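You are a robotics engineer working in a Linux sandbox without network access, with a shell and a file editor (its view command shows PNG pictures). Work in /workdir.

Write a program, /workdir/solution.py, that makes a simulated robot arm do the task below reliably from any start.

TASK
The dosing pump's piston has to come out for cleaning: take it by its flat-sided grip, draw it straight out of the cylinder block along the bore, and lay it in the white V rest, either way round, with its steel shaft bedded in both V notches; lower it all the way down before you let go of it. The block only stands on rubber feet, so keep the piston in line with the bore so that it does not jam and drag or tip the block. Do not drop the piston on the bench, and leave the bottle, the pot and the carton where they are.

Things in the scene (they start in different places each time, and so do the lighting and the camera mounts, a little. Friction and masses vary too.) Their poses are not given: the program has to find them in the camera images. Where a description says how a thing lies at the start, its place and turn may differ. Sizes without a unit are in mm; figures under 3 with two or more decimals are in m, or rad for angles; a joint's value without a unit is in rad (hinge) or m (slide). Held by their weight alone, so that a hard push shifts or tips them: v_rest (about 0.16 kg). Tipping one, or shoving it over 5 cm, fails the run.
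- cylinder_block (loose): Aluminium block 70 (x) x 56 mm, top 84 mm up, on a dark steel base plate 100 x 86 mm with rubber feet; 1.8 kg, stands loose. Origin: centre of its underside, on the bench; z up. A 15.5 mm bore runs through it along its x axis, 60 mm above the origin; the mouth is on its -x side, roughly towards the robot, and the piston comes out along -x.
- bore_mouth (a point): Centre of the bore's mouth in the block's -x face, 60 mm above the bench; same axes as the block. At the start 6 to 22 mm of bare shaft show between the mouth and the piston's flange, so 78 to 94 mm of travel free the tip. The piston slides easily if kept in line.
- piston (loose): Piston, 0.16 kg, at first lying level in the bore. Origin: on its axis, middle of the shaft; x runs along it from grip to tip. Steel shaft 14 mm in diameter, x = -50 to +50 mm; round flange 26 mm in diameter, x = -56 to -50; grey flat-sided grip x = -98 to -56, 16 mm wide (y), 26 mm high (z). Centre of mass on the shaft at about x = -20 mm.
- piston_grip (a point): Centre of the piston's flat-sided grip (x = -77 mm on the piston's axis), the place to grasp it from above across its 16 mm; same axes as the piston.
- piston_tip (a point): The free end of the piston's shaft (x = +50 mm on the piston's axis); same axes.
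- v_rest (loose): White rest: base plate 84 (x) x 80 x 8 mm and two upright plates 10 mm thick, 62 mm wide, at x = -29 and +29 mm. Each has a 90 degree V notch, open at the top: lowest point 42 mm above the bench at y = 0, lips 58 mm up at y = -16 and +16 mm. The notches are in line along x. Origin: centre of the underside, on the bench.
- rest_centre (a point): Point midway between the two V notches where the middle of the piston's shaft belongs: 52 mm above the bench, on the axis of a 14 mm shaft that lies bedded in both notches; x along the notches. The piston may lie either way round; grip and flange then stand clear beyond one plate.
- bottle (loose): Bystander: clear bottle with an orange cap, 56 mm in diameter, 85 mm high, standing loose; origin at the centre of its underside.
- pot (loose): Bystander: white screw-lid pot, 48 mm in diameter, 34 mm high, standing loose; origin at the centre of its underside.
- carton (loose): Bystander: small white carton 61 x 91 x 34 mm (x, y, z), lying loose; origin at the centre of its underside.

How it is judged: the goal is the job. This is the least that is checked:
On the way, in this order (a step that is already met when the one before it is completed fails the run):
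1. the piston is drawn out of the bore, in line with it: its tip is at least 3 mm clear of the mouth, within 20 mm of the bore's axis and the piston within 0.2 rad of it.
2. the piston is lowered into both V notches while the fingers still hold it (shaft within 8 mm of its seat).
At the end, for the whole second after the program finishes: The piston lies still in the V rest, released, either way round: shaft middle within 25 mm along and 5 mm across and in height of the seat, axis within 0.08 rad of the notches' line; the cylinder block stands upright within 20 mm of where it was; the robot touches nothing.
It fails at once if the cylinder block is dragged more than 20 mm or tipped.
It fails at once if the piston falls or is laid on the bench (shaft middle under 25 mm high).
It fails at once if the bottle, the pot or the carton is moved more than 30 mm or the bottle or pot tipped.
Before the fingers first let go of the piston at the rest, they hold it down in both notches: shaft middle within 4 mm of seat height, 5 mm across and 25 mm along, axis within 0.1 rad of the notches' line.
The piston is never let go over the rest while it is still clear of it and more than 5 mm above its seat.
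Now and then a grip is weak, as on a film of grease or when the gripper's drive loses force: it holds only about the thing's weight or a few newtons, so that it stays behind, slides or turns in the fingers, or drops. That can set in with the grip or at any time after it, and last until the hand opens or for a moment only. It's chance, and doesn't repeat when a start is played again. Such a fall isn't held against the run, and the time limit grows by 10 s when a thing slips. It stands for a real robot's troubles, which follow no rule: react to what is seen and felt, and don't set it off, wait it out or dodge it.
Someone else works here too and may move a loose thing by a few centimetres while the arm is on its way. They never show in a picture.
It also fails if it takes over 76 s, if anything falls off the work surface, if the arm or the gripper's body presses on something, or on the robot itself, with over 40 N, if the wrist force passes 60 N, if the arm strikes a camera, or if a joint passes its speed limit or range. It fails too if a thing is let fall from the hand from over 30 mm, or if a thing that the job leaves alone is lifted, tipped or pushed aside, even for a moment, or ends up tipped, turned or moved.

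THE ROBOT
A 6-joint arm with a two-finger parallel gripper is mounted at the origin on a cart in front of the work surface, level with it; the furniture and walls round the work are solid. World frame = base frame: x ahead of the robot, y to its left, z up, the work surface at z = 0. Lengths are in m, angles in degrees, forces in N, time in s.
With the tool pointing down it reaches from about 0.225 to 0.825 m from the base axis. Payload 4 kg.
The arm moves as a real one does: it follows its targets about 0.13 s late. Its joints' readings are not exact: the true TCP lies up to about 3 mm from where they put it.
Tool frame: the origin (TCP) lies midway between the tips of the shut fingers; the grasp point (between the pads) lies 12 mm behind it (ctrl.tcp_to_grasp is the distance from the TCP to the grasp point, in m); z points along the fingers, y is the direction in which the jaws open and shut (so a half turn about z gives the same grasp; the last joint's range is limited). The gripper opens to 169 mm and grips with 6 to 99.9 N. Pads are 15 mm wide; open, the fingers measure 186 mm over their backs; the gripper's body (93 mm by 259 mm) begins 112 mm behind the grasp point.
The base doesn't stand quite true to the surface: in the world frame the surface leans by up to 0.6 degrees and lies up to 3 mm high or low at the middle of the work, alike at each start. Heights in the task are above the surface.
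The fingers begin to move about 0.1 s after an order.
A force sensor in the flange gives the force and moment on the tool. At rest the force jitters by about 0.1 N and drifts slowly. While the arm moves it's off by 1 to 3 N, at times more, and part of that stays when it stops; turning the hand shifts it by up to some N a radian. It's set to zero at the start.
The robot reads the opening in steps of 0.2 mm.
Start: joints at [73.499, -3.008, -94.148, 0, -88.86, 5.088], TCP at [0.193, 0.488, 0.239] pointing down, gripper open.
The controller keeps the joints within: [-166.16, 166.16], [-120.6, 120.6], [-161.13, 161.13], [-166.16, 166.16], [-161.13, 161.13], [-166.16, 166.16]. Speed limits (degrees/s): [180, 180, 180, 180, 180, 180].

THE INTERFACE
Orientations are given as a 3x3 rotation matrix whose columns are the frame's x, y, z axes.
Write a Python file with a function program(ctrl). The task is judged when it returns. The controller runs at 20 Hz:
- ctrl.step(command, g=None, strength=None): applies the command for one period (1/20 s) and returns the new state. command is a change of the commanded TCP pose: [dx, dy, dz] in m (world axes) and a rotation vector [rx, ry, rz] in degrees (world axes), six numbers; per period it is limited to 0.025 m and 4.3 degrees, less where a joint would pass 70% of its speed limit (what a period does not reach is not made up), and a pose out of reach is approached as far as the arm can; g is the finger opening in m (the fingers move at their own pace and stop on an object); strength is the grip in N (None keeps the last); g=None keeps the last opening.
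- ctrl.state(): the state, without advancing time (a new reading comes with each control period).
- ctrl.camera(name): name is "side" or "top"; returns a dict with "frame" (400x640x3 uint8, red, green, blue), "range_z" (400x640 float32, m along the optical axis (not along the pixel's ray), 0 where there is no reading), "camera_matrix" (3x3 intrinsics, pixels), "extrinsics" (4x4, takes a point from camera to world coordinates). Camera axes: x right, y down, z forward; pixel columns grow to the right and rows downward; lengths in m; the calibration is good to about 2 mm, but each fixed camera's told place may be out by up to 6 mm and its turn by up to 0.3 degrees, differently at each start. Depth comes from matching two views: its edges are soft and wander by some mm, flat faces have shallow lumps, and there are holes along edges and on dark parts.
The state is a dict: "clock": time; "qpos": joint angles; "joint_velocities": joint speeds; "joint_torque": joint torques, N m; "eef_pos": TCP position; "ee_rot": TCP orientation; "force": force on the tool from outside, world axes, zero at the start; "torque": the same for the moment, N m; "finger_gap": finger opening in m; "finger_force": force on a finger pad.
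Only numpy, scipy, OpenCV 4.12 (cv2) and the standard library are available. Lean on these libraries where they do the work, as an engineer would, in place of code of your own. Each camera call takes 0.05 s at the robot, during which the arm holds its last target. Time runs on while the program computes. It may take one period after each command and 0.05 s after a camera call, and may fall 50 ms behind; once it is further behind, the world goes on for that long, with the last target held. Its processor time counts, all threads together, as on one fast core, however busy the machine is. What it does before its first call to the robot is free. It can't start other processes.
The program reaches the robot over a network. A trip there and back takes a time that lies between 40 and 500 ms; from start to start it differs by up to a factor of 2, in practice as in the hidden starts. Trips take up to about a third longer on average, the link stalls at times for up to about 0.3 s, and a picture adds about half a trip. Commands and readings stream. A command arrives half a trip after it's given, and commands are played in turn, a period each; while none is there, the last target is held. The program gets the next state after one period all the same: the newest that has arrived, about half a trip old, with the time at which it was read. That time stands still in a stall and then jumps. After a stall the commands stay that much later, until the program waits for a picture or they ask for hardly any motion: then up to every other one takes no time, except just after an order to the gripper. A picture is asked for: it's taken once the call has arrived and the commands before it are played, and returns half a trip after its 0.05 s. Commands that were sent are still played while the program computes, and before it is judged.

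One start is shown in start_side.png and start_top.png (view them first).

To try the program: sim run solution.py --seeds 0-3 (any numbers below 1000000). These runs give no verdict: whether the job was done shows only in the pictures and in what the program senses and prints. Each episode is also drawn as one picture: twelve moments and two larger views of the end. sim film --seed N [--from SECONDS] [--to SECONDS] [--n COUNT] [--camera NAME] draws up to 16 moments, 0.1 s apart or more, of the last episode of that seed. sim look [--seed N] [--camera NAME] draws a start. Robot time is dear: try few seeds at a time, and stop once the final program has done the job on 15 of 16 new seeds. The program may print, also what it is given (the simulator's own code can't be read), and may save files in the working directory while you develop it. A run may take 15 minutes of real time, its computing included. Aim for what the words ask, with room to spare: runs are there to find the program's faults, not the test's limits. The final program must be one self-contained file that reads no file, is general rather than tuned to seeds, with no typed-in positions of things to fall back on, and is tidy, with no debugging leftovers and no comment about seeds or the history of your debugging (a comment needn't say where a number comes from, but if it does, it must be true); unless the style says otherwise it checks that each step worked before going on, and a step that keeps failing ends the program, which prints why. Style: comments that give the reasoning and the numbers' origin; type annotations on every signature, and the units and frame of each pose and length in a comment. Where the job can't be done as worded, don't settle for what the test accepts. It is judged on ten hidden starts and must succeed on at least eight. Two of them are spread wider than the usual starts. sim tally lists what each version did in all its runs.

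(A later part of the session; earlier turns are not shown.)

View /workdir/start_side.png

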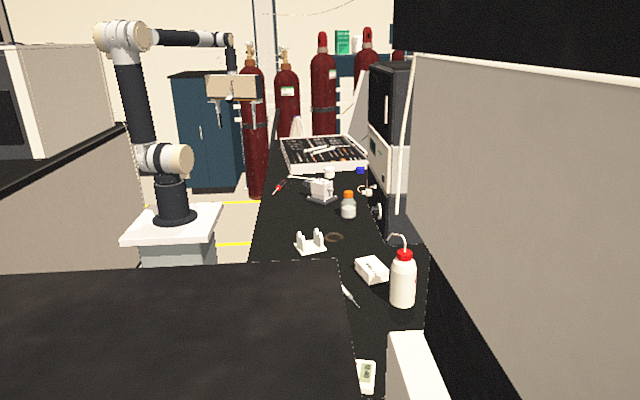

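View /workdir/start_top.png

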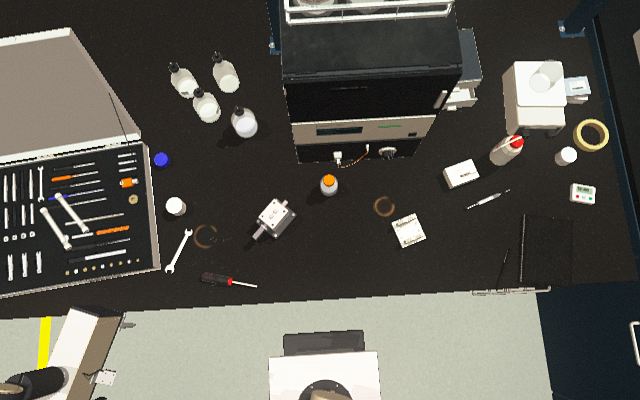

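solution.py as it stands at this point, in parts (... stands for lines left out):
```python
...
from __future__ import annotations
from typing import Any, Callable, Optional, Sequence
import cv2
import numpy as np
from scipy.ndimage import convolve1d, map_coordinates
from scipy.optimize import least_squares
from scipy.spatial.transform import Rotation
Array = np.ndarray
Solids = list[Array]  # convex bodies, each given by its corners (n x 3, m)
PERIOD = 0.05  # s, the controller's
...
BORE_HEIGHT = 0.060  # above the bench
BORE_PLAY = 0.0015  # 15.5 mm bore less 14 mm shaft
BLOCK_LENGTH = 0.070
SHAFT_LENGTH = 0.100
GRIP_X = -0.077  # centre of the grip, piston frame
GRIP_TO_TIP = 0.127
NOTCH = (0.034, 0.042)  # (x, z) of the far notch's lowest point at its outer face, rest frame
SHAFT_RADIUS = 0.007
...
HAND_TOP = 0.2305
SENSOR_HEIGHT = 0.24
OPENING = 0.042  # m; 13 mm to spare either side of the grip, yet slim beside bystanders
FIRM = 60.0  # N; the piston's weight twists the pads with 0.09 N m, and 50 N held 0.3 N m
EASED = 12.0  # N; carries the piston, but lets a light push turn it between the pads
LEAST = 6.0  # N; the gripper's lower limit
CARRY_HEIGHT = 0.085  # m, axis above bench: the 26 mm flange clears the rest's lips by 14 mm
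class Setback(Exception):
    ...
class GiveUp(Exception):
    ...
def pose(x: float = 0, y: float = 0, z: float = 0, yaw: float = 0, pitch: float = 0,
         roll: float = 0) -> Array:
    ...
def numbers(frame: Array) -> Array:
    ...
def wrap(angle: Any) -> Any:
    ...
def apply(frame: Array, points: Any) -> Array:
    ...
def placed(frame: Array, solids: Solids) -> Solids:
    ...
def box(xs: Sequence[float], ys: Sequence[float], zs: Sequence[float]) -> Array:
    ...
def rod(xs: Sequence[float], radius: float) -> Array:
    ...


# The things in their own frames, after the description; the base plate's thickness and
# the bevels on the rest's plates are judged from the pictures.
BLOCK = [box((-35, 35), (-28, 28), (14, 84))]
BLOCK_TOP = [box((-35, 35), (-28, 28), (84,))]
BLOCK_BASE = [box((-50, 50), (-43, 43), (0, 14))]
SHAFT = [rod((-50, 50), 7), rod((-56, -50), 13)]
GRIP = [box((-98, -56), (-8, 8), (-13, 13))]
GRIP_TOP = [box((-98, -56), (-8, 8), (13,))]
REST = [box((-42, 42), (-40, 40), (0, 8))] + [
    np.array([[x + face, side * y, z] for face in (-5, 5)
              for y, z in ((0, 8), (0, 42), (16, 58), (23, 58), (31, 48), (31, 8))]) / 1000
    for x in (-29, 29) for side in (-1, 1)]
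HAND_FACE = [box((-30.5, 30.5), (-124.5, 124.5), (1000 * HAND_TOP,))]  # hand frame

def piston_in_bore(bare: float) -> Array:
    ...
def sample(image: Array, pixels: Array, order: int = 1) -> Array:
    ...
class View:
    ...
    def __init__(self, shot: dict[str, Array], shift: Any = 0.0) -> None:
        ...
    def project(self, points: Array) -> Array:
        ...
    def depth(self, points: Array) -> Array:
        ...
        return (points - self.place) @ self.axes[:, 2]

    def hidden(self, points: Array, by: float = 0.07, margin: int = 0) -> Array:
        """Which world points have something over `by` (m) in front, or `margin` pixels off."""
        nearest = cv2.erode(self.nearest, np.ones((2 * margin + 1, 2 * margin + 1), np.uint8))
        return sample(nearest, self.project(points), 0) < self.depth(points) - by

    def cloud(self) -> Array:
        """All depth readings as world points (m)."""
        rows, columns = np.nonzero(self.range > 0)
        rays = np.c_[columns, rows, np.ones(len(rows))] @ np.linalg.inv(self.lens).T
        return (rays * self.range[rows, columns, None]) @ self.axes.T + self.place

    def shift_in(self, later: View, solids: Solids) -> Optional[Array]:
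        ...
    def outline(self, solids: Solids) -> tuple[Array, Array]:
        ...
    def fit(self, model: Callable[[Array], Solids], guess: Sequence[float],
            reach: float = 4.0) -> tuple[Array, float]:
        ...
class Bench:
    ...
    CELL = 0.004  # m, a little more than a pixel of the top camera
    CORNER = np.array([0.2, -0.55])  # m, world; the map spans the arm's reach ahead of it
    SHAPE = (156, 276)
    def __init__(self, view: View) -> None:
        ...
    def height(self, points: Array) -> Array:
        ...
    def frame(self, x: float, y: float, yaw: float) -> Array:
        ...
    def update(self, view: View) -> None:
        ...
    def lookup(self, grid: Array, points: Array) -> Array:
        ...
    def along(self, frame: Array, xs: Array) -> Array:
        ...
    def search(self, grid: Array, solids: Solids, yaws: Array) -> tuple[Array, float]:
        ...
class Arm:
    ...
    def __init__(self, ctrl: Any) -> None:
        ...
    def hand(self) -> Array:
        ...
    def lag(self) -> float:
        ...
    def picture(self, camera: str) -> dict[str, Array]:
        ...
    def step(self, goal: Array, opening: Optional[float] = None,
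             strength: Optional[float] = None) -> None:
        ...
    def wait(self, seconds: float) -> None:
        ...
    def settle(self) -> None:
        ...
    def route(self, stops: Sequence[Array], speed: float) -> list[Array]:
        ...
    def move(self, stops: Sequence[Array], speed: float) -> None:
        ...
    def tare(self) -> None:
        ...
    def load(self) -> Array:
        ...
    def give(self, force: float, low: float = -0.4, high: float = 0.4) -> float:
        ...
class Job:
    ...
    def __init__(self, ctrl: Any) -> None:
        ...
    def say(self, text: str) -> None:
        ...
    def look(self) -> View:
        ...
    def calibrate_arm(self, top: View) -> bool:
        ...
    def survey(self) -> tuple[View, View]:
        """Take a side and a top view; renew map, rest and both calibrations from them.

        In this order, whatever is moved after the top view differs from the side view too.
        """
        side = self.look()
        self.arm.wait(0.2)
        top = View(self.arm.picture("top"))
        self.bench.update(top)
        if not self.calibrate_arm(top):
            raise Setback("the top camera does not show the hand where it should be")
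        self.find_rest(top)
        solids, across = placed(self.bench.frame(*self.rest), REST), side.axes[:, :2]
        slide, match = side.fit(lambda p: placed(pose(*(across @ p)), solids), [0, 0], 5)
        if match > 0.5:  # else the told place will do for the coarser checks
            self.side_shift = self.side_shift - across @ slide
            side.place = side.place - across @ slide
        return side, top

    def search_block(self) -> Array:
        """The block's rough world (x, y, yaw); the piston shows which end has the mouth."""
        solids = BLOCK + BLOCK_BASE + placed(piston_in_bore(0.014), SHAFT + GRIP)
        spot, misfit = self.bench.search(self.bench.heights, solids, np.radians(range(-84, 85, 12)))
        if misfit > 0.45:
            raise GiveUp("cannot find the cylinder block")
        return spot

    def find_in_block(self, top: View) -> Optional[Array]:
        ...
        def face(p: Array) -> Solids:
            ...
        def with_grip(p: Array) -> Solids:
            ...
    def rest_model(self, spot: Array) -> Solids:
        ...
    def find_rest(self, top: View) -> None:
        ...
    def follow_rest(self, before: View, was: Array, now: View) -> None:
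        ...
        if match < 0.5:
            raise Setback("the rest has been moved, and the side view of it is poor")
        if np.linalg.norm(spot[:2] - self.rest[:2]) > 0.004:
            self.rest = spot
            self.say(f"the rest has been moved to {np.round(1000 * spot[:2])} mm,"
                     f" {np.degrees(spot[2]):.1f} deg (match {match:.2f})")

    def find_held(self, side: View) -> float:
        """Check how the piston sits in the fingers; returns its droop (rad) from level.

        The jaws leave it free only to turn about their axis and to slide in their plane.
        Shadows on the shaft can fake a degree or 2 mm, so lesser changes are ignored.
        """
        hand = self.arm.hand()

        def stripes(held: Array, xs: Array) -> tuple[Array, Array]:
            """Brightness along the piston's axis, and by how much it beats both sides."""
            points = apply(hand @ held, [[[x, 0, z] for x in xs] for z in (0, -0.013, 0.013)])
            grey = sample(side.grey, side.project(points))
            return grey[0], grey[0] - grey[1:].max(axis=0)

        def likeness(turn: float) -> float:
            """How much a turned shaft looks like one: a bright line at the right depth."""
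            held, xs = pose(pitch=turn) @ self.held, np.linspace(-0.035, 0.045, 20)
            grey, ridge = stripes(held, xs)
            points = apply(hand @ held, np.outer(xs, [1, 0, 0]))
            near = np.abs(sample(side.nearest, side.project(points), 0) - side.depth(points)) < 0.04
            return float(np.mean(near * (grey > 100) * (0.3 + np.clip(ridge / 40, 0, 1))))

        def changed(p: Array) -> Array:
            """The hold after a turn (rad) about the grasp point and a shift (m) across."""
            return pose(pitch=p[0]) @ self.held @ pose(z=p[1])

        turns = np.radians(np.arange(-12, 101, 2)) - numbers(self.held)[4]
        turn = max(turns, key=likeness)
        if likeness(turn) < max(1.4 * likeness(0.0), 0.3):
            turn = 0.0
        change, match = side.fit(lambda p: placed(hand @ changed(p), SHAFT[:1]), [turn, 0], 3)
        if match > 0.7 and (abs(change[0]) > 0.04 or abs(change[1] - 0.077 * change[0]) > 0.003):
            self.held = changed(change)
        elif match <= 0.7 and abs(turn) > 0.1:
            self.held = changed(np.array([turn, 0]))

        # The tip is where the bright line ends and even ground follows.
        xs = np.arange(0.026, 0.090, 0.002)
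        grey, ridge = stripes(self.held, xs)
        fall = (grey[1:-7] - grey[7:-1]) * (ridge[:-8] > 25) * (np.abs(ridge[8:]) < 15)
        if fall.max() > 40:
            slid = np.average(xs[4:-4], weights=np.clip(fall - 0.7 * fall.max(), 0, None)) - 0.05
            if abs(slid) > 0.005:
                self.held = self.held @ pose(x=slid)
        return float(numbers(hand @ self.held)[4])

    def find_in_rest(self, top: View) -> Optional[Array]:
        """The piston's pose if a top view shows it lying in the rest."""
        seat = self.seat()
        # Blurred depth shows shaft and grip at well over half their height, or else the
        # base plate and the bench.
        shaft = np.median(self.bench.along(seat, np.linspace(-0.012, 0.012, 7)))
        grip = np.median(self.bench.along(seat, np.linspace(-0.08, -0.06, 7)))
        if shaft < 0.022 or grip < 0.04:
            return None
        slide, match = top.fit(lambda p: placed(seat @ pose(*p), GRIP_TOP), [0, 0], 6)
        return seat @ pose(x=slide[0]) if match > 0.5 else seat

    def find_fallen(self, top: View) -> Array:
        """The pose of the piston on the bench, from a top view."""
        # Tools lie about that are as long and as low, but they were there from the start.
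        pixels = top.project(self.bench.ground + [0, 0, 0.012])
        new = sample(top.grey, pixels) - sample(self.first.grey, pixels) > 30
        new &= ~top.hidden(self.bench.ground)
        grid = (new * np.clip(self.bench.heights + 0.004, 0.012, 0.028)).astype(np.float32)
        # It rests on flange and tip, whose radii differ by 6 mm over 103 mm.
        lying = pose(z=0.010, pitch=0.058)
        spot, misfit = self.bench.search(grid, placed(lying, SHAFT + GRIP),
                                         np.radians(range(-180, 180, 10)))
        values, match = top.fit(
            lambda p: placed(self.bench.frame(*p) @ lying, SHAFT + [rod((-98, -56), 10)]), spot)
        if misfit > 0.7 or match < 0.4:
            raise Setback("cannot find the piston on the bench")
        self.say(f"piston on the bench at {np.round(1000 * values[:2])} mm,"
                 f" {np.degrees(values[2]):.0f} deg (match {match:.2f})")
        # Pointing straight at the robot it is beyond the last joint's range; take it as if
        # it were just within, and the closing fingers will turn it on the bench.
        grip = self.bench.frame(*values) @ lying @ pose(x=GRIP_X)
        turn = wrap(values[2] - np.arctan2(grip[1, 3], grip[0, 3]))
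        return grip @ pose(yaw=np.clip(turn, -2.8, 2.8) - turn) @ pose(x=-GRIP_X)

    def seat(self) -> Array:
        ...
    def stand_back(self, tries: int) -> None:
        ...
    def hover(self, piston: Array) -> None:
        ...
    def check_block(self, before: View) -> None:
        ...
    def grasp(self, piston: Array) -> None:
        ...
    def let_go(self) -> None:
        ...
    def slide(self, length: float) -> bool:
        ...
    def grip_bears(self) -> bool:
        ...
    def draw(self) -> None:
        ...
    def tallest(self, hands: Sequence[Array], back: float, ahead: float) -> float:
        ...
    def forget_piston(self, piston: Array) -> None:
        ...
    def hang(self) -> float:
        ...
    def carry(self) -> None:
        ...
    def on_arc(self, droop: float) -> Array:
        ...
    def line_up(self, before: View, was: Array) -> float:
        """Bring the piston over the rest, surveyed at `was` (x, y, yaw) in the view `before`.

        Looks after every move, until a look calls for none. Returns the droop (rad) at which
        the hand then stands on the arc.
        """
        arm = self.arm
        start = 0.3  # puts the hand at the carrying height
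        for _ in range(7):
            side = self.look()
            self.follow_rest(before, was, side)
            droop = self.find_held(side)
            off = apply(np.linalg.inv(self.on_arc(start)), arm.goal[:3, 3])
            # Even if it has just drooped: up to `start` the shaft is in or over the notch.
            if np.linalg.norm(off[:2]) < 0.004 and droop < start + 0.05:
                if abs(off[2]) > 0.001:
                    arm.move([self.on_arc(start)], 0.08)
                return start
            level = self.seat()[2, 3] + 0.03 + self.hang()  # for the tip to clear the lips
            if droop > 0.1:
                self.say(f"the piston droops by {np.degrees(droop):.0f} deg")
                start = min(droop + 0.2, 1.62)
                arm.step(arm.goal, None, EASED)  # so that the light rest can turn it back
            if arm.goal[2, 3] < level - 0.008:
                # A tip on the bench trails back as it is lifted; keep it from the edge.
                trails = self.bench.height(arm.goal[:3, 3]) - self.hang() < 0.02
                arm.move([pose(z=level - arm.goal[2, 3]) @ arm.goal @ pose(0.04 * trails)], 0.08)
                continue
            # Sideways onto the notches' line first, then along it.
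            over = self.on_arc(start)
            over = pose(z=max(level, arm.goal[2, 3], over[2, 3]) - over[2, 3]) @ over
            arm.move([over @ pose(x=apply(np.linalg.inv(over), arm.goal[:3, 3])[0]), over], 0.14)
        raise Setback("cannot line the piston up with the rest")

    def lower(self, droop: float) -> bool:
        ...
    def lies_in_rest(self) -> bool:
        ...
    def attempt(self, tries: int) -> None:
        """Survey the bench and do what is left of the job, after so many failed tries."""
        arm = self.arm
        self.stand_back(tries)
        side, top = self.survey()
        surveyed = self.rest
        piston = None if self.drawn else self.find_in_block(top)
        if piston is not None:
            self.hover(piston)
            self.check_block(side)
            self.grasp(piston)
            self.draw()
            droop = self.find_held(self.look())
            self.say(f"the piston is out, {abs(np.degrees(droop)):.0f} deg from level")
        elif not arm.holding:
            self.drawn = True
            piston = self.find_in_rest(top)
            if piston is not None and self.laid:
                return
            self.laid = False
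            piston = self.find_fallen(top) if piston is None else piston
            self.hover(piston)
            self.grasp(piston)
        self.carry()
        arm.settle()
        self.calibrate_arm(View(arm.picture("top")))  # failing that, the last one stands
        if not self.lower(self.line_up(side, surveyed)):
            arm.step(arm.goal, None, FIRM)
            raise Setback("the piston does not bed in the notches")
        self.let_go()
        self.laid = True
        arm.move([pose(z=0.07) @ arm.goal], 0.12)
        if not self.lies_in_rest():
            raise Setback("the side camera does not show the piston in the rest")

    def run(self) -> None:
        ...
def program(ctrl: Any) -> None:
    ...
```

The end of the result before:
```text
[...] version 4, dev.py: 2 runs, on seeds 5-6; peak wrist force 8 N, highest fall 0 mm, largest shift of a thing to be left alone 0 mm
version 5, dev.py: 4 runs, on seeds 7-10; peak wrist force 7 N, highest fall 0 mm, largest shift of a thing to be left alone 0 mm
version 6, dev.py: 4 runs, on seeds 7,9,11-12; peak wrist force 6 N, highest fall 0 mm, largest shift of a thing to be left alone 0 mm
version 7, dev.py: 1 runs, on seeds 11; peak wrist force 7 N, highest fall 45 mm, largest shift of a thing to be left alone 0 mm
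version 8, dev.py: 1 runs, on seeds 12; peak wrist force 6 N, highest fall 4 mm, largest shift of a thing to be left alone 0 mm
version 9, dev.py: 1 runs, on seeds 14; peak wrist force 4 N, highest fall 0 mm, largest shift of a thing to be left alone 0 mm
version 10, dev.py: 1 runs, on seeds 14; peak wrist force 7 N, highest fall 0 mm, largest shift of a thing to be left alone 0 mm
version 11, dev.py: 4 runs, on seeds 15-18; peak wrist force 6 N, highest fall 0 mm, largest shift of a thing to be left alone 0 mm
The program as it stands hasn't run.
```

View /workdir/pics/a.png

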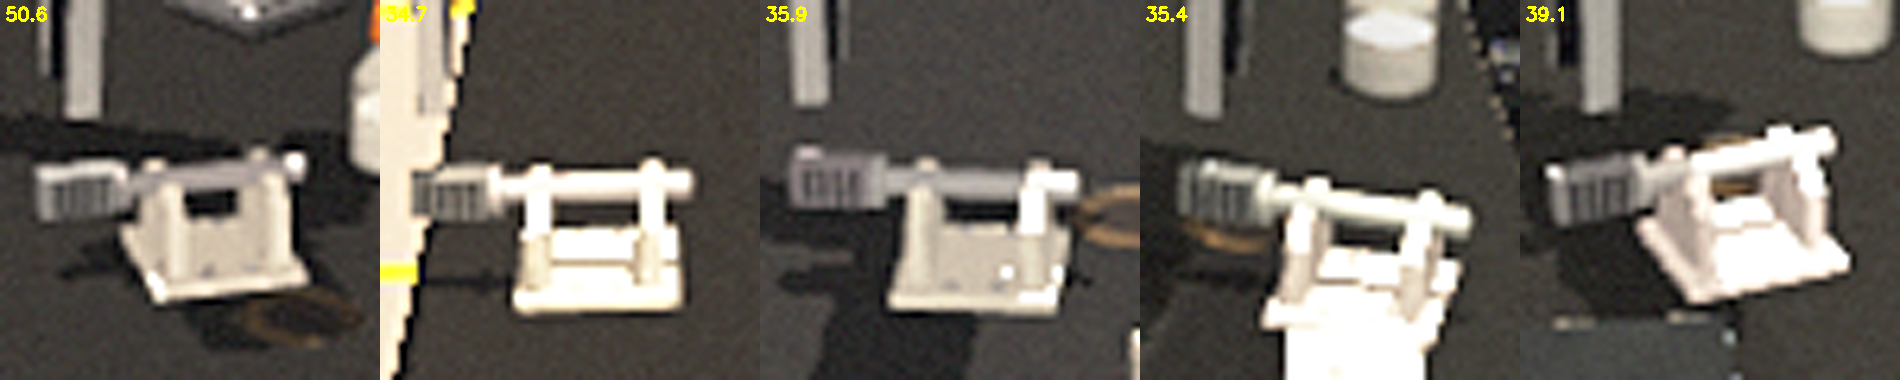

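```bash
cd /workdir; cat > t9.py <<'E'
import pickle,glob,os,sys
src=open('solution.py').read().replace("        turn = max(turns, key=likeness)\n","        turn = max(turns, key=likeness)\n        o=max(turns[abs(turns)>.14],key=likeness);print('L0 %.2f other %.2f@%d grey %d'%(likeness(0.),likeness(o),np.degrees(o),np.median(stripes(self.held,np.linspace(-.035,.045,20))[0])),end=' ')\n").replace("        if match > 0.75 and","        print('fit %.1f %.1f %.2f'%(np.degrees(change[0]),change[1]*1e3,match),end=' ')\n        if match > 0.75 and").replace("            if abs(slid) > 0.005","            print('slid %.1f'%(slid*1e3),end=' ')\n            if abs(slid) > 0.005")
exec(src)
for f in sorted(glob.glob('data/run*'),key=os.path.getmtime)[-int(sys.argv[1]):]:
    log,pics=pickle.load(open(f,'rb'));print(f)
    class C:
        tcp_to_grasp=.0115;i=0
        def state(s): return s.st
        def camera(s,n):
            s.i+=1;s.st=pics[s.i-1]['state'];return pics[s.i-1]
        def step(s,*a): return s.st
    c=C();c.st=pics[0]['state'];j=Job(c);j.say=lambda t:0;side,top=j.survey()
    for p in pics[3:]:
        j.arm.state=p['state']
        if p['name']=='top': j.calibrate_arm(View(p))
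        elif p['state']['finger_gap']<.02:
            j.held=pose(x=.077);print('  %.1f'%p['state']['clock'],end=' ');j.find_held(View(p,j.side_shift));print('' if np.allclose(j.held,pose(x=.077)) else 'CHANGED')
E
python3 t9.py 20
```

```text
data/run_297326_3388.pkl
  18.8 L0 1.30 other 0.13@-10 grey 227 fit -0.2 0.7 0.93 slid 1.0 
  24.2 L0 1.30 other 0.15@-10 grey 226 fit -0.7 1.0 0.94 slid 1.4 
  26.4 L0 1.30 other 0.40@50 grey 226 fit -0.6 1.4 0.94 slid 0.7 
data/run_301165_3578.pkl
  18.2 L0 1.16 other 0.32@24 grey 254 fit -0.9 -3.3 0.82 
  24.6 L0 1.30 other 0.11@-10 grey 253 fit 0.1 1.0 0.90 slid 1.2 
  26.9 L0 1.30 other 0.39@56 grey 253 fit -0.2 1.0 0.91 slid -0.9 
data/run_321112_3788.pkl
  19.7 L0 1.27 other 0.16@10 grey 247 fit 0.7 1.7 0.86 slid 0.6 
  27.0 L0 1.30 other 0.16@-10 grey 239 fit -1.3 -0.0 0.81 slid -0.2 
  29.8 L0 1.30 other 0.48@48 grey 231 fit -1.8 -0.4 0.76 slid -0.2 
data/run_294146_3515.pkl
  19.0 L0 1.30 other 0.22@-10 grey 251 fit 0.2 2.2 0.93 slid -0.5 
  25.1 L0 1.30 other 0.18@-10 grey 247 fit -0.2 2.1 0.94 
  27.3 L0 0.98 other 0.54@50 grey 243 fit 1.9 6.7 0.84 slid 2.5 
data/run_297326_4994.pkl
  18.8 L0 1.30 other 0.06@-10 grey 228 fit -0.3 0.6 0.93 slid 0.2 
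  39.2 L0 1.30 other 0.13@56 grey 241 fit 0.0 -1.5 0.94 slid -1.5 
  41.3 L0 1.30 other 0.44@40 grey 240 fit -0.1 -1.4 0.94 slid 0.1 
data/run_301165_3816.pkl
  17.9 L0 1.22 other 0.23@20 grey 254 fit -1.8 -4.5 0.80 
  24.1 L0 0.00 other 1.10@38 grey 67 fit 28.3 -16.0 0.85 slid 5.2 CHANGED
  26.5 L0 0.00 other 1.07@38 grey 67 fit 29.7 -14.8 0.88 slid 5.0 CHANGED
  29.0 L0 0.00 other 1.15@38 grey 70 fit 29.7 -13.9 0.89 slid 4.3 CHANGED
data/run_296155_4215.pkl
data/run_296155_5014.pkl
  35.4 L0 1.10 other 0.19@12 grey 157 fit -0.2 0.7 0.72 
  39.8 L0 1.30 other 0.05@-10 grey 170 fit -1.3 -0.3 0.94 slid 1.6 
  41.8 L0 1.30 other 0.57@42 grey 170 fit -1.1 -0.2 0.92 slid 1.9 
data/run_317063_3418.pkl
  18.9 L0 1.30 other 0.08@-10 grey 251 fit -0.8 -0.4 0.93 slid 1.7 
  23.5 L0 1.30 other 0.21@-10 grey 238 fit 0.5 3.0 0.94 slid 1.1 
  25.5 L0 1.30 other 0.47@50 grey 236 fit 0.9 3.7 0.94 slid 1.0 
data/run_291050_3538.pkl
  18.9 L0 1.30 other 0.13@-10 grey 234 fit -1.8 -0.0 0.88 slid 0.5 
  25.0 L0 1.30 other 0.11@34 grey 211 fit -0.9 0.4 0.83 slid 0.6 
  27.0 L0 1.30 other 0.39@48 grey 180 fit -1.5 -0.4 0.89 slid 2.2 
data/run_294026_3490.pkl
  18.0 L0 1.21 other 0.05@10 grey 253 fit 0.2 1.5 0.89 
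  24.4 L0 1.30 other 0.05@10 grey 251 fit -0.1 0.9 0.91 slid 2.4 
  26.8 L0 1.30 other 0.50@50 grey 248 fit -0.7 0.5 0.92 slid 1.7 
data/run_299913_3852.pkl
  19.7 L0 1.00 other 0.24@29 grey 253 fit -0.8 -1.4 0.67 slid -1.5 
  28.0 L0 1.30 other 0.14@-10 grey 250 fit -1.4 -0.2 0.93 slid 0.0 
  30.8 L0 1.30 other 0.86@44 grey 252 fit -1.4 -0.6 0.94 slid -0.3
```

```bash
cd /workdir; python3 - <<'E'
s=open('solution.py').read()
def rep(a,b):
    global s
    assert s.count(a)==1,(s.count(a),a); s=s.replace(a,b)
a=s.index("    def find_held(");b=s.index("    def find_in_rest(")
s=s[:a]+'''    def find_droop(self, side: View) -> float:
        """Check whether the piston has turned in the fingers; returns its droop (rad).

        The jaws leave it free only to turn about their axis and to slide in their plane.
        Shadows and things behind it can fake 2 degrees, so up to 3 are ignored.
        """
        hand = self.arm.hand()

        def likeness(turn: float) -> float:
            """How much a shaft turned so far (rad) shows: a bright line at the right depth."""
            grey, ridge, near = side.along(hand @ pose(pitch=turn) @ self.held,
                                           np.linspace(-0.035, 0.045, 20))
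            # The bench is about 70 grey levels, and the shaft in shadow about 160.
            return float(np.mean(near * (grey > 100) * (0.3 + np.clip(ridge / 40, 0, 1))))

        def changed(p: Sequence[float]) -> Array:
            """The hold after a turn (rad) about the grasp point and a shift (m) across."""
            return pose(pitch=p[0]) @ self.held @ pose(z=p[1])

        turns = np.radians(np.arange(-12, 101, 2)) - numbers(self.held)[4]
        if likeness(0.0) > 0.2:  # it is still about there; the rest's plates look like it too
            turns = turns[np.abs(turns) < 0.35]
        turn = max(turns, key=likeness)
        if likeness(turn) < max(1.4 * likeness(0.0), 0.3):
            turn = 0.0
        change, match = side.fit(lambda p: placed(hand @ changed(p), SHAFT), [turn, 0], 3)
        if match > 0.75 and abs(change[0]) > 0.05:
            self.held = changed(change)
        elif match <= 0.75 and abs(turn) > 0.1:
            self.held = changed([turn, 0])
        return float(numbers(hand @ self.held)[4])

    def find_tip(self, side: View) -> None:
        """Check whether the piston has slid lengthwise in the fingers, by over 5 mm."""
        xs = np.arange(0.006, 0.090, 0.002)  # m, piston frame
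        grey, ridge, near = side.along(self.arm.hand() @ self.held, xs)
        # The tip is where the bright line ends and even ground follows, 8 mm to either side;
        # at a shadow's edge the line would go on.
        fall = (grey[1:-7] - grey[7:-1]) * (near & (ridge > 25))[:-8] * (np.abs(ridge[8:]) < 15)
        if fall.max() > 40:
            at = xs[4:-4]
            peak = np.clip(fall - 0.7 * fall.max(), 0, None) * (abs(at - at[fall.argmax()]) < 0.007)
            slid = np.average(at, weights=peak) - SHAFT_LENGTH / 2
            if abs(slid) > 0.005:
                self.held = self.held @ pose(x=slid)
                self.say(f"the piston has slid {1000 * slid:.0f} mm in the fingers")

'''+s[b:]
rep('''    def cloud(self)''','''    def along(self, frame: Array, xs: Array) -> tuple[Array, Array, Array]:
        """What shows at points on a frame's x axis (m), were a thin bar to lie there.

        Returns the brightness, by how much that beats the ground 13 mm above and below,
        and whether the depth agrees to 40 mm.
        """
        points = apply(frame, [[[x, 0, z] for x in xs] for z in (0, -0.013, 0.013)])
        pixels = self.project(points)
        grey = sample(self.grey, pixels)
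        near = np.abs(sample(self.nearest, pixels[0], 0) - self.depth(points[0])) < 0.04
        return grey[0], grey[0] - grey[1:].max(axis=0), near

    def cloud(self)''')
rep('''        side = self.look()
        points = apply(self.seat(), np.outer(np.linspace(-0.09, 0.03, 25), [1, 0, 0]))
        near = np.abs(sample(side.nearest, side.project(points), 0) - side.depth(points)) < 0.04
        return bool(near.mean() > 0.85)''','''        _, _, near = self.look().along(self.seat(), np.linspace(-0.09, 0.03, 25))
        return bool(near.mean() > 0.85)  # the empty rest fills about half of that line''')
rep('''            droop = self.find_held(side)
''','''            droop = self.find_droop(side)
            self.find_tip(side)
''')
rep("self.find_held(self.look())","self.find_droop(self.look())")
rep('''SHAFT = [rod((-50, 50), 7), rod((-56, -50), 13)]
GRIP = [box((-98, -56), (-8, 8), (-13, 13))]
''','''SHAFT = [rod((-50, 50), 7)]
FLANGE = [rod((-56, -50), 13)]
PISTON = SHAFT + FLANGE + [box((-98, -56), (-8, 8), (-13, 13))]
ROLLED_PISTON = SHAFT + FLANGE + [rod((-98, -56), 10)]  # for when either side may be up
''')
rep("placed(piston_in_bore(0.014), SHAFT + GRIP)","placed(piston_in_bore(0.014), PISTON)")
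rep("placed(lying, SHAFT + GRIP)","placed(lying, PISTON)")
rep('''top.fit(
            lambda p: placed(self.bench.frame(*p) @ lying, SHAFT + [rod((-98, -56), 10)]), spot)''','''top.fit(lambda p: placed(self.bench.frame(*p) @ lying, ROLLED_PISTON), spot)''')
open('solution.py','w').write(s)
E
sed -n '1,130p;395,900p' solution.py; awk 'length>100' solution.py; wc -l solution.py
```

```text
"""Draw the dosing pump's piston out of its block and lay it in the V rest.

The top camera is calibrated against the hand, then finds block and rest: roughly from
depth, finely from their outlines. The side camera sees under the hand, so it checks that
nothing has been moved and how the piston sits in the fingers. Whenever the piston touches
something, the hand gives way to the force it feels.

Conventions: lengths in m, angles in rad, forces in N, unless a comment says otherwise.
A pose is a 4x4 matrix from a thing's own frame to the world (= base) frame. The hand's
frame has its origin at the grasp point, z up the fingers and y across the jaws, so that
it is parallel to the frame of a piston held from above.
"""
from __future__ import annotations

from typing import Any, Callable, Optional, Sequence

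import cv2
import numpy as np
from scipy.ndimage import convolve1d, map_coordinates
from scipy.optimize import least_squares
from scipy.spatial.transform import Rotation

Array = np.ndarray
Solids = list[Array]  # convex bodies, each given by its corners (n x 3, m)

PERIOD = 0.05  # s, the controller's

# From the task's description (m).
BORE_HEIGHT = 0.060  # above the bench
BORE_PLAY = 0.0015  # 15.5 mm bore less 14 mm shaft
BLOCK_LENGTH = 0.070
SHAFT_LENGTH = 0.100
GRIP_X = -0.077  # centre of the grip, piston frame
GRIP_TO_TIP = 0.127
NOTCH = (0.034, 0.042)  # (x, z) of the far notch's lowest point at its outer face, rest frame
SHAFT_RADIUS = 0.007

# Measured on this robot (m): the hand's white top face, in top pictures at nine poses, and
# the force sensor, from moment over force with a side load on the fingers. Both are
# heights above the grasp point.
HAND_TOP = 0.2305
SENSOR_HEIGHT = 0.24

OPENING = 0.042  # m; 13 mm to spare either side of the grip, yet slim beside bystanders
FIRM = 60.0  # N; the piston's weight twists the pads with 0.09 N m, and 50 N held 0.3 N m
EASED = 12.0  # N; carries the piston, but lets a light push turn it between the pads
LEAST = 6.0  # N; the gripper's lower limit
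CARRY_HEIGHT = 0.085  # m, axis above bench: the 26 mm flange clears the rest's lips by 14 mm


class Setback(Exception):
    """A step did not work; the job goes on from a fresh look at the bench."""


class GiveUp(Exception):
    """Going on is pointless or unsafe."""


# ---------------------------------------------------------------------------- geometry

def pose(x: float = 0, y: float = 0, z: float = 0, yaw: float = 0, pitch: float = 0,
         roll: float = 0) -> Array:
    """Pose from a shift (m) and turns (rad); positive pitch lowers the x axis."""
    matrix = np.eye(4)
    matrix[:3, :3] = Rotation.from_euler("ZYX", [yaw, pitch, roll]).as_matrix()
    matrix[:3, 3] = x, y, z
    return matrix


def numbers(frame: Array) -> Array:
    """The six arguments of pose() that give this pose."""
    return np.r_[frame[:3, 3], Rotation.from_matrix(frame[:3, :3]).as_euler("ZYX")]


def wrap(angle: Any) -> Any:
    """The same angle (rad) between -pi and pi."""
    return (angle + np.pi) % (2 * np.pi) - np.pi


def apply(frame: Array, points: Any) -> Array:
    """Points (m) given in a frame, in that frame's parent."""
    return np.asarray(points) @ frame[:3, :3].T + frame[:3, 3]


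def placed(frame: Array, solids: Solids) -> Solids:
    """Solids given in a frame, in that frame's parent."""
    return [apply(frame, solid) for solid in solids]


def box(xs: Sequence[float], ys: Sequence[float], zs: Sequence[float]) -> Array:
    """Corners (m) of a box, or of a flat face, from its limits in mm."""
    return np.array([[x, y, z] for x in xs for y in ys for z in zs]) / 1000


def rod(xs: Sequence[float], radius: float) -> Array:
    """Corners (m) of a 16-sided cylinder along x, from its ends and radius in mm."""
    turns = np.linspace(0, 2 * np.pi, 16, endpoint=False)
    return np.array([[x, radius * np.cos(t), radius * np.sin(t)]
                     for x in xs for t in turns]) / 1000


# The things in their own frames, after the description; the base plate's thickness and
# the bevels on the rest's plates are judged from the pictures.
BLOCK = [box((-35, 35), (-28, 28), (14, 84))]
BLOCK_TOP = [box((-35, 35), (-28, 28), (84,))]
BLOCK_BASE = [box((-50, 50), (-43, 43), (0, 14))]
SHAFT = [rod((-50, 50), 7)]
FLANGE = [rod((-56, -50), 13)]
PISTON = SHAFT + FLANGE + [box((-98, -56), (-8, 8), (-13, 13))]
ROLLED_PISTON = SHAFT + FLANGE + [rod((-98, -56), 10)]  # for when either side may be up
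GRIP_TOP = [box((-98, -56), (-8, 8), (13,))]
REST = [box((-42, 42), (-40, 40), (0, 8))] + [
    np.array([[x + face, side * y, z] for face in (-5, 5)
              for y, z in ((0, 8), (0, 42), (16, 58), (23, 58), (31, 48), (31, 8))]) / 1000
    for x in (-29, 29) for side in (-1, 1)]
HAND_FACE = [box((-30.5, 30.5), (-124.5, 124.5), (1000 * HAND_TOP,))]  # hand frame


def piston_in_bore(bare: float) -> Array:
    """Piston's pose in the block's frame with this length (m) of shaft showing.

    It lies on the floor of the bore; once its centre of mass is outside (30 mm showing)
    it tips about the mouth as far as the play allows.
    """
    sag = BORE_PLAY / max(SHAFT_LENGTH - bare, 0.015) if bare > 0.03 else 0.0
    mouth = pose(x=-BLOCK_LENGTH / 2, z=BORE_HEIGHT - BORE_PLAY / 2, pitch=-sag)
    return mouth @ pose(x=SHAFT_LENGTH / 2 - bare)


# ---------------------------------------------------------------------------- vision
        bearing = np.arctan2(knots[:, 1], knots[:, 0])
        knots[:, 3] = bearing + wrap(knots[:, 3] - bearing)  # the way the last joint can turn
        legs = np.diff(knots, axis=0)
        # Turning is paced so that a point 0.2 m out keeps to the same speed.
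        lengths = np.maximum(np.linalg.norm(legs[:, :3], axis=1),
                             0.2 * np.linalg.norm(legs[:, 3:], axis=1))
        times = np.r_[0, np.cumsum(lengths)] / speed
        window = np.hanning(15)  # spreads starts, corners and stops over 0.7 s
        ticks = np.arange(-6 * PERIOD, times[-1] + 7 * PERIOD, PERIOD)
        path = np.transpose([np.interp(ticks, times, column) for column in knots.T])
        return [pose(*p) for p in convolve1d(path, window / window.sum(), axis=0, mode="nearest")]

    def move(self, stops: Sequence[Array], speed: float) -> None:
        """Move through free space."""
        for goal in self.route(stops, speed):
            self.step(goal)

    def tare(self) -> None:
        """Take the present load as zero: the sensor's offset changes with every move."""
        self.settle()
        readings = []
        for _ in range(6):
            self.step(self.goal)
            readings.append(np.r_[self.state["force"], self.state["torque"]])
        self.zero = np.mean(readings, axis=0)

    def load(self) -> Array:
        """Force (N, hand axes) on fingers and piston since the last tare.

        The sideways part comes from the moment, which is several times quieter.
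        """
        axes = self.goal[:3, :3]
        force = (self.state["force"] - self.zero[:3]) @ axes
        moment = (self.state["torque"] - self.zero[3:]) @ axes
        return np.array([force[0], moment[0] / SENSOR_HEIGHT, force[2]])

    def give(self, force: float, low: float = -0.4, high: float = 0.4) -> float:
        """How far (m) to give way this period to a force (N) outside the band low..high.

        The arm yields about 1 mm to 5 N; moving that much per lag keeps the loop stable.
        """
        excess = np.clip(force - np.clip(force, low, high), -6, 6)
        return float(excess * 0.0002 * PERIOD / self.lag())


# ---------------------------------------------------------------------------- the job

class Job:
    """The steps of the job, and what has been learnt about the scene."""

    def __init__(self, ctrl: Any) -> None:
        self.arm = Arm(ctrl)
        self.first = View(self.arm.picture("top"))  # the arm covers nothing yet
        self.bench = Bench(self.first)
        self.side_shift = np.zeros(3)  # m, world: makes the side camera agree with the top one
        self.block = self.search_block()  # world x, y (m) and yaw
        self.rest = np.zeros(3)  # likewise; its x axis points away from the robot
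        self.bare = 0.0  # m of shaft showing between mouth and flange
        self.held = pose(x=-GRIP_X)  # piston in the hand's frame
        self.alarm: Optional[Array] = None  # self.block when it last seemed to have moved
        self.handled = False  # the piston has been gripped, so it may now be anywhere
        self.drawn = False  # it has left the bore
        self.laid = False  # it was bedded in the notches when last let go

    def say(self, text: str) -> None:
        """Report progress."""
        print(f"{self.arm.state['clock']:5.1f} s  {text}")

    # ------------------------------------------------------------------ seeing

    def look(self) -> View:
        """A side view, once the arm has come to rest."""
        self.arm.wait(0.3)
        return View(self.arm.picture("side"), self.side_shift)

    def calibrate_arm(self, top: View) -> bool:
        """Make the arm's readings agree with where a top view shows the hand.

        Camera and joints together may be 15 mm out, and by several mm more at one end of
        the bench than at the other, so this is done both at the block and at the rest.
        """
        arm = self.arm
        hand = arm.hand()
        # The wrist stands out to the left, so it is the face's right end that shows.
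        local = apply(np.linalg.inv(hand), top.cloud()) - [0, -0.09, HAND_TOP]
        patch = local[np.all(np.abs(local) < [0.02, 0.02, 0.025], axis=1)]
        if len(patch) < 50:
            return False
        rise = float(np.median(patch[:, 2]))
        slide, match = top.fit(lambda p: placed(pose(*p, rise) @ hand, HAND_FACE), [0, 0], 7)
        self.say(f"hand seen {np.round(1000 * np.r_[slide, rise], 1)} mm off (match {match:.2f})")
        if match < 0.25 or np.linalg.norm(slide) > 0.018:
            return False
        arm.offset = arm.offset + [*slide, rise]
        # Also take the goal from the reading: at the start the two differ by some mm.
        arm.goal = arm.hand()
        return True

    def survey(self) -> tuple[View, View]:
        """Take a side and a top view; renew map, rest and both calibrations from them.

        In this order, whatever is moved after the top view differs from the side view too.
        """
        side = self.look()
        self.arm.wait(0.2)
        top = View(self.arm.picture("top"))
        self.bench.update(top)
        if not self.calibrate_arm(top):
            raise Setback("the top camera does not show the hand where it should be")
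        self.find_rest(top)
        solids, across = placed(self.bench.frame(*self.rest), REST), side.axes[:, :2]
        slide, match = side.fit(lambda p: placed(pose(*(across @ p)), solids), [0, 0], 5)
        if match > 0.5:  # else the told place will do for the coarser checks
            self.side_shift = self.side_shift - across @ slide
            side.place = side.place - across @ slide
        return side, top

    def search_block(self) -> Array:
        """The block's rough world (x, y, yaw); the piston shows which end has the mouth."""
        solids = BLOCK + BLOCK_BASE + placed(piston_in_bore(0.014), PISTON)
        spot, misfit = self.bench.search(self.bench.heights, solids, np.radians(range(-84, 85, 12)))
        if misfit > 0.45:
            raise GiveUp("cannot find the cylinder block")
        return spot

    def find_in_block(self, top: View) -> Optional[Array]:
        """Measure the block in a top view; returns the piston's pose if it is in the bore."""
        def face(p: Array) -> Solids:
            return placed(self.bench.frame(*p), BLOCK_TOP)

        def with_grip(p: Array) -> Solids:
            return placed(self.bench.frame(*p[:3]),
                          BLOCK_TOP + placed(piston_in_bore(p[3]), GRIP_TOP))

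        spot, match = top.fit(face, self.block)
        if match < 0.8:
            spot, _ = top.fit(face, self.search_block())
        # Follow the piston's ridge on the map out from the mouth to the end of the grip,
        # which is 48 mm behind the flange's face and looks 2 mm longer still.
        out = np.arange(0.02, 0.15, 0.002)
        ridge = self.bench.along(self.bench.frame(*spot), -out - BLOCK_LENGTH / 2)
        end = out[np.argmax(np.cumsum(ridge - 0.032))]
        if self.handled and end < 0.04:
            return None
        values, match = top.fit(with_grip, [*spot, end - 0.05], 3)
        if match < 0.6 or not -0.002 < values[3] < 0.095:
            raise Setback(f"no clear view of the piston in the block (match {match:.2f})")
        self.block, self.bare = values[:3], float(values[3])
        self.say(f"block at {np.round(1000 * values[:2])} mm, {np.degrees(values[2]):.1f} deg,"
                 f" {1000 * self.bare:.0f} mm of shaft showing (match {match:.2f})")
        return self.bench.frame(*self.block) @ piston_in_bore(self.bare)

    def rest_model(self, spot: Array) -> Solids:
        """The rest's solids (world) when it stands at world (x, y, yaw)."""
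        return placed(self.bench.frame(*spot), REST)

    def find_rest(self, top: View) -> None:
        """Measure the rest in a top view, searching anew unless it is where it was."""
        spot, match = top.fit(self.rest_model, self.rest) if self.rest.any() else (self.rest, 0.0)
        if match < 0.85:
            rough, _ = self.bench.search(self.bench.heights, REST, np.radians(range(-84, 90, 12)))
            spot, match = max((spot, match), top.fit(self.rest_model, rough), key=lambda f: f[1])
        if match < 0.65:  # the carton, the next most like it, gets 0.5
            raise Setback(f"no clear view of the V rest (match {match:.2f})")
        self.rest = spot
        self.say(f"rest at {np.round(1000 * spot[:2])} mm, {np.degrees(spot[2]):.1f} deg"
                 f" (match {match:.2f})")

    def follow_rest(self, before: View, was: Array, now: View) -> None:
        """Keep track of the rest, surveyed at world (x, y, yaw) `was`, in side views.

        With the hand near it the wrist hides it from the top camera.
        """
        pixels = before.shift_in(now, self.rest_model(was))
        if pixels is None:
            raise Setback("lost sight of the rest")
        if not pixels.any():
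            return
        middle = apply(self.bench.frame(*was), [0, 0, 0.025])
        target = before.project(middle) + pixels
        moved = least_squares(lambda d: now.project(middle + [*d, 0]) - target, [0, 0]).x
        spot, match = now.fit(self.rest_model, was + [*moved, 0], 2)
        if match < 0.5:
            raise Setback("the rest has been moved, and the side view of it is poor")
        if np.linalg.norm(spot[:2] - self.rest[:2]) > 0.004:
            self.rest = spot
            self.say(f"the rest has been moved to {np.round(1000 * spot[:2])} mm,"
                     f" {np.degrees(spot[2]):.1f} deg (match {match:.2f})")
< truncated lines 319-362 >
...H / 2
            if abs(slid) > 0.005:
                self.held = self.held @ pose(x=slid)
                self.say(f"the piston has slid {1000 * slid:.0f} mm in the fingers")

    def find_in_rest(self, top: View) -> Optional[Array]:
        """The piston's pose if a top view shows it lying in the rest."""
        seat = self.seat()
        # Blurred depth shows shaft and grip at well over half their height, or else the
        # base plate and the bench.
        shaft = np.median(self.bench.along(seat, np.linspace(-0.012, 0.012, 7)))
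        grip = np.median(self.bench.along(seat, np.linspace(-0.08, -0.06, 7)))
        if shaft < 0.022 or grip < 0.04:
            return None
        slide, match = top.fit(lambda p: placed(seat @ pose(*p), GRIP_TOP), [0, 0], 6)
        return seat @ pose(x=slide[0]) if match > 0.5 else seat

    def find_fallen(self, top: View) -> Array:
        """The pose of the piston on the bench, from a top view."""
        # Tools lie about that are as long and as low, but they were there from the start.
        pixels = top.project(self.bench.ground + [0, 0, 0.012])
        new = sample(top.grey, pixels) - sample(self.first.grey, pixels) > 30
        new &= ~top.hidden(self.bench.ground)
        grid = (new * np.clip(self.bench.heights + 0.004, 0.012, 0.028)).astype(np.float32)
        # It rests on flange and tip, whose radii differ by 6 mm over 103 mm.
        lying = pose(z=0.010, pitch=0.058)
        spot, misfit = self.bench.search(grid, placed(lying, PISTON),
                                         np.radians(range(-180, 180, 10)))
        values, match = top.fit(lambda p: placed(self.bench.frame(*p) @ lying, ROLLED_PISTON), spot)
        if misfit > 0.7 or match < 0.4:
            raise Setback("cannot find the piston on the bench")
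        self.say(f"piston on the bench at {np.round(1000 * values[:2])} mm,"
                 f" {np.degrees(values[2]):.0f} deg (match {match:.2f})")
        # Pointing straight at the robot it is beyond the last joint's range; take it as if
        # it were just within, and the closing fingers will turn it on the bench.
        grip = self.bench.frame(*values) @ lying @ pose(x=GRIP_X)
        turn = wrap(values[2] - np.arctan2(grip[1, 3], grip[0, 3]))
        return grip @ pose(yaw=np.clip(turn, -2.8, 2.8) - turn) @ pose(x=-GRIP_X)

    def seat(self) -> Array:
        """Pose of the piston bedded in the rest with its grip towards the robot."""
        return self.bench.frame(*self.rest) @ pose(z=NOTCH[1] + SHAFT_RADIUS * np.sqrt(2))

    # ------------------------------------------------------------------ taking hold

    def stand_back(self, tries: int) -> None:
        """Take the hand up and to where the top camera sees both it and the bench.

        Each further try is 20 mm more to the left, for other shadows and backgrounds.
        """
        arm = self.arm
        x, y, z, yaw = numbers(arm.goal)[:4]
        high = 0.15 + (self.hang() if arm.holding else 0.0)
        if z < high - 0.02:
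            arm.move([pose(x, y, high, yaw)], 0.15)
        # On the left the wrist hides least. 0.2 m short of the block does not hide that; a
        # fallen piston needs the whole bench in view, a held one the bench beneath it.
        near = np.clip(self.block[0] - 0.21, 0.33, 0.44)  # m, world x
        ahead = 0.34 if arm.holding else 0.27 if self.handled else near
        arm.move([pose(ahead, np.clip(self.block[1], 0.2, 0.28) + 0.02 * tries, high)], 0.3)

    def hover(self, piston: Array) -> None:
        """Go over the grip of a piston at this pose, fingertips 15 mm above block and bottle."""
        self.forget_piston(piston)
        grip = piston @ pose(x=GRIP_X)
        self.arm.move([pose(z=0.112 - float(self.bench.height(grip[:3, 3]))) @ grip], 0.25)

    def check_block(self, before: View) -> None:
        """Make sure that the block still stands where a side view showed it."""
        if self.alarm is not None and np.linalg.norm(self.block[:2] - self.alarm[:2]) < 0.004:
            return  # the top camera has shown the last alarm to be false
        solids = placed(self.bench.frame(*self.block), BLOCK + BLOCK_BASE)
        # One pixel is 4 mm across the line of sight and 10 mm along it.
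        if not np.array_equal(before.shift_in(self.look(), solids), [0, 0]):
            self.alarm = self.block
            raise Setback("the block seems to have been moved")

    def grasp(self, piston: Array) -> None:
        """From above, close the fingers on a piston at this pose without shoving it."""
        arm = self.arm
        grip = piston @ pose(x=GRIP_X)
        # The fingertips reach 12 mm below the grasp point; keep them 5 mm off the bench.
        hand = grip @ pose(z=max(0.0, 0.017 - float(self.bench.height(grip[:3, 3]))))
        arm.tare()
        for goal in arm.route([hand], 0.07):
            arm.step(goal)
            if arm.load()[2] > 5:  # N; moving alone reads up to 3
                raise Setback("the fingers met something on the way down")
        opening = 0.034 if self.drawn else 0.028  # m; a fallen piston may lie 26 mm wide
        arm.step(arm.goal, opening)
        arm.tare()

        # Close at 5 mm/s a side, pausing while one finger pushes, until both bear.
        for _ in range(round(7 / PERIOD)):
            push = arm.load()[1]
            if abs(push) < 2:
                opening = max(opening - 0.01 * PERIOD, 0.0)
            arm.step(arm.goal @ pose(y=2 * arm.give(push)), opening)
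            if (arm.state["finger_force"] > EASED / 2 and abs(push) < 2) or opening == 0:
                break
        # The joints have about 1 mm of play, which the closing fingers take up at no force.
        # Make that the goal, or the arm would pull back against the bore once it moves.
        played = apply(np.linalg.inv(arm.goal), arm.hand()[:3, 3])[1]
        arm.step(arm.goal @ pose(y=played), 0.0, FIRM)
        for _ in range(round((arm.lag() + 1.5) / PERIOD)):
            arm.step(arm.goal @ pose(y=arm.give(arm.load()[1])))
            if arm.state["finger_force"] > 0.8 * FIRM:
                break
        gap, squeeze = arm.state["finger_gap"], arm.state["finger_force"]
        self.say(f"gripped: gap {1000 * gap:.1f} mm, {squeeze:.0f} N,"
                 f" {1000 * apply(np.linalg.inv(hand), arm.hand()[:3, 3])[1]:+.1f} mm aside")
        if not 0.014 < gap < (0.032 if self.drawn else 0.018) or squeeze < FIRM / 2:
            raise Setback("the fingers have no proper hold of the grip")
        self.held = np.linalg.inv(hand) @ piston
        arm.holding = self.handled = True

    def let_go(self) -> None:
        """Open the fingers and see that they have."""
        arm = self.arm
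        arm.holding = False
        arm.step(arm.goal, OPENING, EASED)
        for _ in range(round(3 / PERIOD)):
            arm.step(arm.goal)
            if abs(arm.state["finger_gap"] - OPENING) < 0.004:
                return
        raise GiveUp("the fingers do not open")

    # ------------------------------------------------------------------ drawing out

    def slide(self, length: float) -> bool:
        """Move the piston along the bore (m; out is negative), keeping it in line by feel.

        Returns whether it got there rather than jamming.
        """
        arm = self.arm
        left, speed = abs(length), 0.0
        for _ in range(round((left / 0.03 + 6) / PERIOD)):
            force = arm.load()
            # The block slides at some 10 N. Slow down from 3 N of drag or side load, and
            # ease back beyond 6 N, while the hand goes on giving way.
            strain = max(-np.sign(length) * force[0], abs(force[1]), abs(force[2] + 0.8))
            limit = min(0.035 * np.clip((6 - strain) / 3, -0.1, 1), np.sqrt(0.15 * left))
            speed = min(speed + 0.1 * PERIOD, limit)
            advance = min(speed * PERIOD, left)
            left -= advance
            # The hand may carry any share of the piston's 1.6 N, give or take 1 N of error.
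            arm.step(arm.goal @ pose(np.sign(length) * advance, arm.give(force[1]),
                                     arm.give(force[2], -2.6, 0.8)))
            if left <= 0:
                return True
        return False

    def grip_bears(self) -> bool:
        """Whether the grip will carry the piston, tried while the bore still backs it up.

        Raised a little, a firmly held shaft meets the roof of the bore; in a weak grip it
        only turns between the pads, its tip stays down and the hand feels about 1 N.
        """
        arm = self.arm
        arm.settle()
        start, base = arm.goal, arm.hand()[2, 3]
        recent, rise, bears = [arm.load()[2]] * 3, 0.0, False
        while not bears and rise < 0.009 and arm.hand()[2, 3] - base < 0.004:
            rise += 0.001 * PERIOD / arm.lag()
            arm.step(start @ pose(z=rise))
            recent = recent[1:] + [arm.load()[2]]
            bears = np.mean(recent) < -2.6
        for left in np.linspace(rise, 0, 6):
            arm.step(start @ pose(z=left))
        return bool(bears)

    def draw(self) -> None:
        """Draw the held piston out along the bore."""
        arm = self.arm
        # Level it, should it sag, and lift it to the middle of the bore's play.
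        lies = piston_in_bore(self.bare)
        in_line = pose(x=lies[0, 3], z=BORE_HEIGHT)
        arm.move([arm.goal @ self.held @ np.linalg.inv(lies) @ in_line
                  @ np.linalg.inv(self.held)], 0.01)
        inside = min(0.022, SHAFT_LENGTH - self.bare)  # m left in the bore to try the grip
        if not self.slide(self.bare + inside - SHAFT_LENGTH):
            raise Setback("the piston jams in the bore")
        if not self.grip_bears():
            # Back in far enough to lie safely. It can have stayed behind by 28 mm at most
            # (half the grip and half a pad), so the flange does not reach the block.
            self.slide(SHAFT_LENGTH - inside - 0.035)
            arm.settle()
            raise Setback("the grip is too weak to carry the piston")
        # For the same reason go 30 mm past the mouth, if the bench is clear that far.
        behind = arm.goal @ pose(x=-inside - 0.03)
        free = self.tallest([behind], -0.021, 0.0) < 0.035
        if not self.slide(-inside - (0.03 if free else 0.012)):
            raise GiveUp("the piston sticks at the mouth, too far out to let go of")
        self.drawn = True

    # ------------------------------------------------------------------ carrying

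    def tallest(self, hands: Sequence[Array], back: float, ahead: float) -> float:
        """Height (m) of the tallest thing within 20 mm of a stretch of the hands' x axes."""
        disc = cv2.getStructuringElement(cv2.MORPH_ELLIPSE, (11, 11))
        line = np.outer(np.linspace(back, ahead, 16), [1, 0, 0])
        points = np.array([apply(hand, line) for hand in hands])
        return float(self.bench.lookup(cv2.dilate(self.bench.heights, disc), points).max())

    def forget_piston(self, piston: Array) -> None:
        """Wipe the piston at this pose off the map, so that it is no obstacle to itself."""
        local = apply(np.linalg.inv(piston), self.bench.ground)
        end = 0.06 if self.drawn else self.bare - SHAFT_LENGTH / 2  # the tip, or the mouth
        own = (np.abs(local[..., 1]) < 0.025) & (local[..., 0] > -0.115) & (local[..., 0] < end)
        self.bench.heights[own] = 0

    def hang(self) -> float:
        """How far (m) the held piston's tip hangs below the grasp point."""
        return max(0.0, -float(apply(self.held, [SHAFT_LENGTH / 2, 0, 0])[2]))

    def carry(self) -> None:
        """Bring the piston parallel to the rest, just short of it or just beside it.

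        The way leads low and on the robot's side of whatever stands between, so that a
        piston that droops or falls meets only bare bench.
        """
        arm, bench = self.arm, self.bench
        rest = bench.frame(*self.rest)
        here, over = numbers(arm.goal), numbers(rest @ pose(x=GRIP_X))
        xs, ys = bench.ground[..., 0], bench.ground[..., 1]
        between = ((bench.heights > 0.04) & (np.hypot(xs - rest[0, 3], ys - rest[1, 3]) > 0.065)
                   & (ys > min(here[1], over[1]) - 0.03) & (ys < max(here[1], over[1]) + 0.03))
        # World x of the hand on the way; from 0.29 m the piston is still over the bench.
        lane = max(xs[between].min(initial=1.0) - GRIP_TO_TIP - 0.03, 0.29)
        short = np.clip((over[0] - lane) / np.cos(over[3]), 0, 0.11)  # 0.11 m clears the base
        aside = 0.0 if short == 0.11 else np.copysign(0.075, here[1] - over[1])
        there = numbers(rest @ pose(GRIP_X - short, aside))
        flat = [bench.frame(x, spot[1], spot[3]) for x, spot in (
            (here[0], here), (min(here[0], lane), here), (min(there[0], lane), there),
            (there[0], there))]
        # Should something stand in that way after all, go over it.
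        onward = [rest @ pose(GRIP_X - short), rest @ pose(GRIP_X)]
        tallest = self.tallest(arm.route(flat + onward, 0.3), -0.021, GRIP_TO_TIP - 0.02)
        floor = tallest if tallest > 0.065 else -0.01  # the 58 mm rest is allowed for already
        height = max(CARRY_HEIGHT, floor + 0.025 + self.hang())
        stops = [frame @ pose(z=height) for frame in flat]
        arm.move(stops[:1], 0.12)
        arm.move(stops[1:], 0.18)

    # ------------------------------------------------------------------ laying down

    def on_arc(self, droop: float) -> Array:
        """Hand pose at which a piston drooping this far (rad) lies in the far notch.

        At no droop it is bedded in both. Coming down along this arc is all but vertical
        for a level piston, and lets the notch turn a drooping one level again.
        """
        # The shaft's axis clears the notch's lowest point by r * sqrt(2) when it is level
        # and by r when it hangs straight down.
        clear = SHAFT_RADIUS * np.sqrt(1 + np.cos(droop) ** 2)
        rest = self.bench.frame(*self.rest)
        piston = rest @ pose(NOTCH[0], 0, NOTCH[1], pitch=droop) @ pose(x=-NOTCH[0], z=clear)
        # A slight tilt in the fingers is made up for by the hand, leaving the tip 0.01 rad
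        # low: the far notch then bears first, and the pads flex until the near one does.
        tilt = numbers(self.held)[4]
        hand = rest @ pose(pitch=0.01 - tilt if tilt < 0.1 else 0.0)
        hand[:3, 3] = apply(piston, np.linalg.inv(self.held)[:3, 3])
        return hand

    def line_up(self, before: View, was: Array) -> float:
        """Bring the piston over the rest, surveyed at `was` (x, y, yaw) in the view `before`.

        Looks after every move, until a look calls for none. Returns the droop (rad) at which
        the hand then stands on the arc.
        """
        arm = self.arm
        start = 0.3  # puts the hand at the carrying height
        for _ in range(7):
            side = self.look()
            self.follow_rest(before, was, side)
1029 solution.py
```

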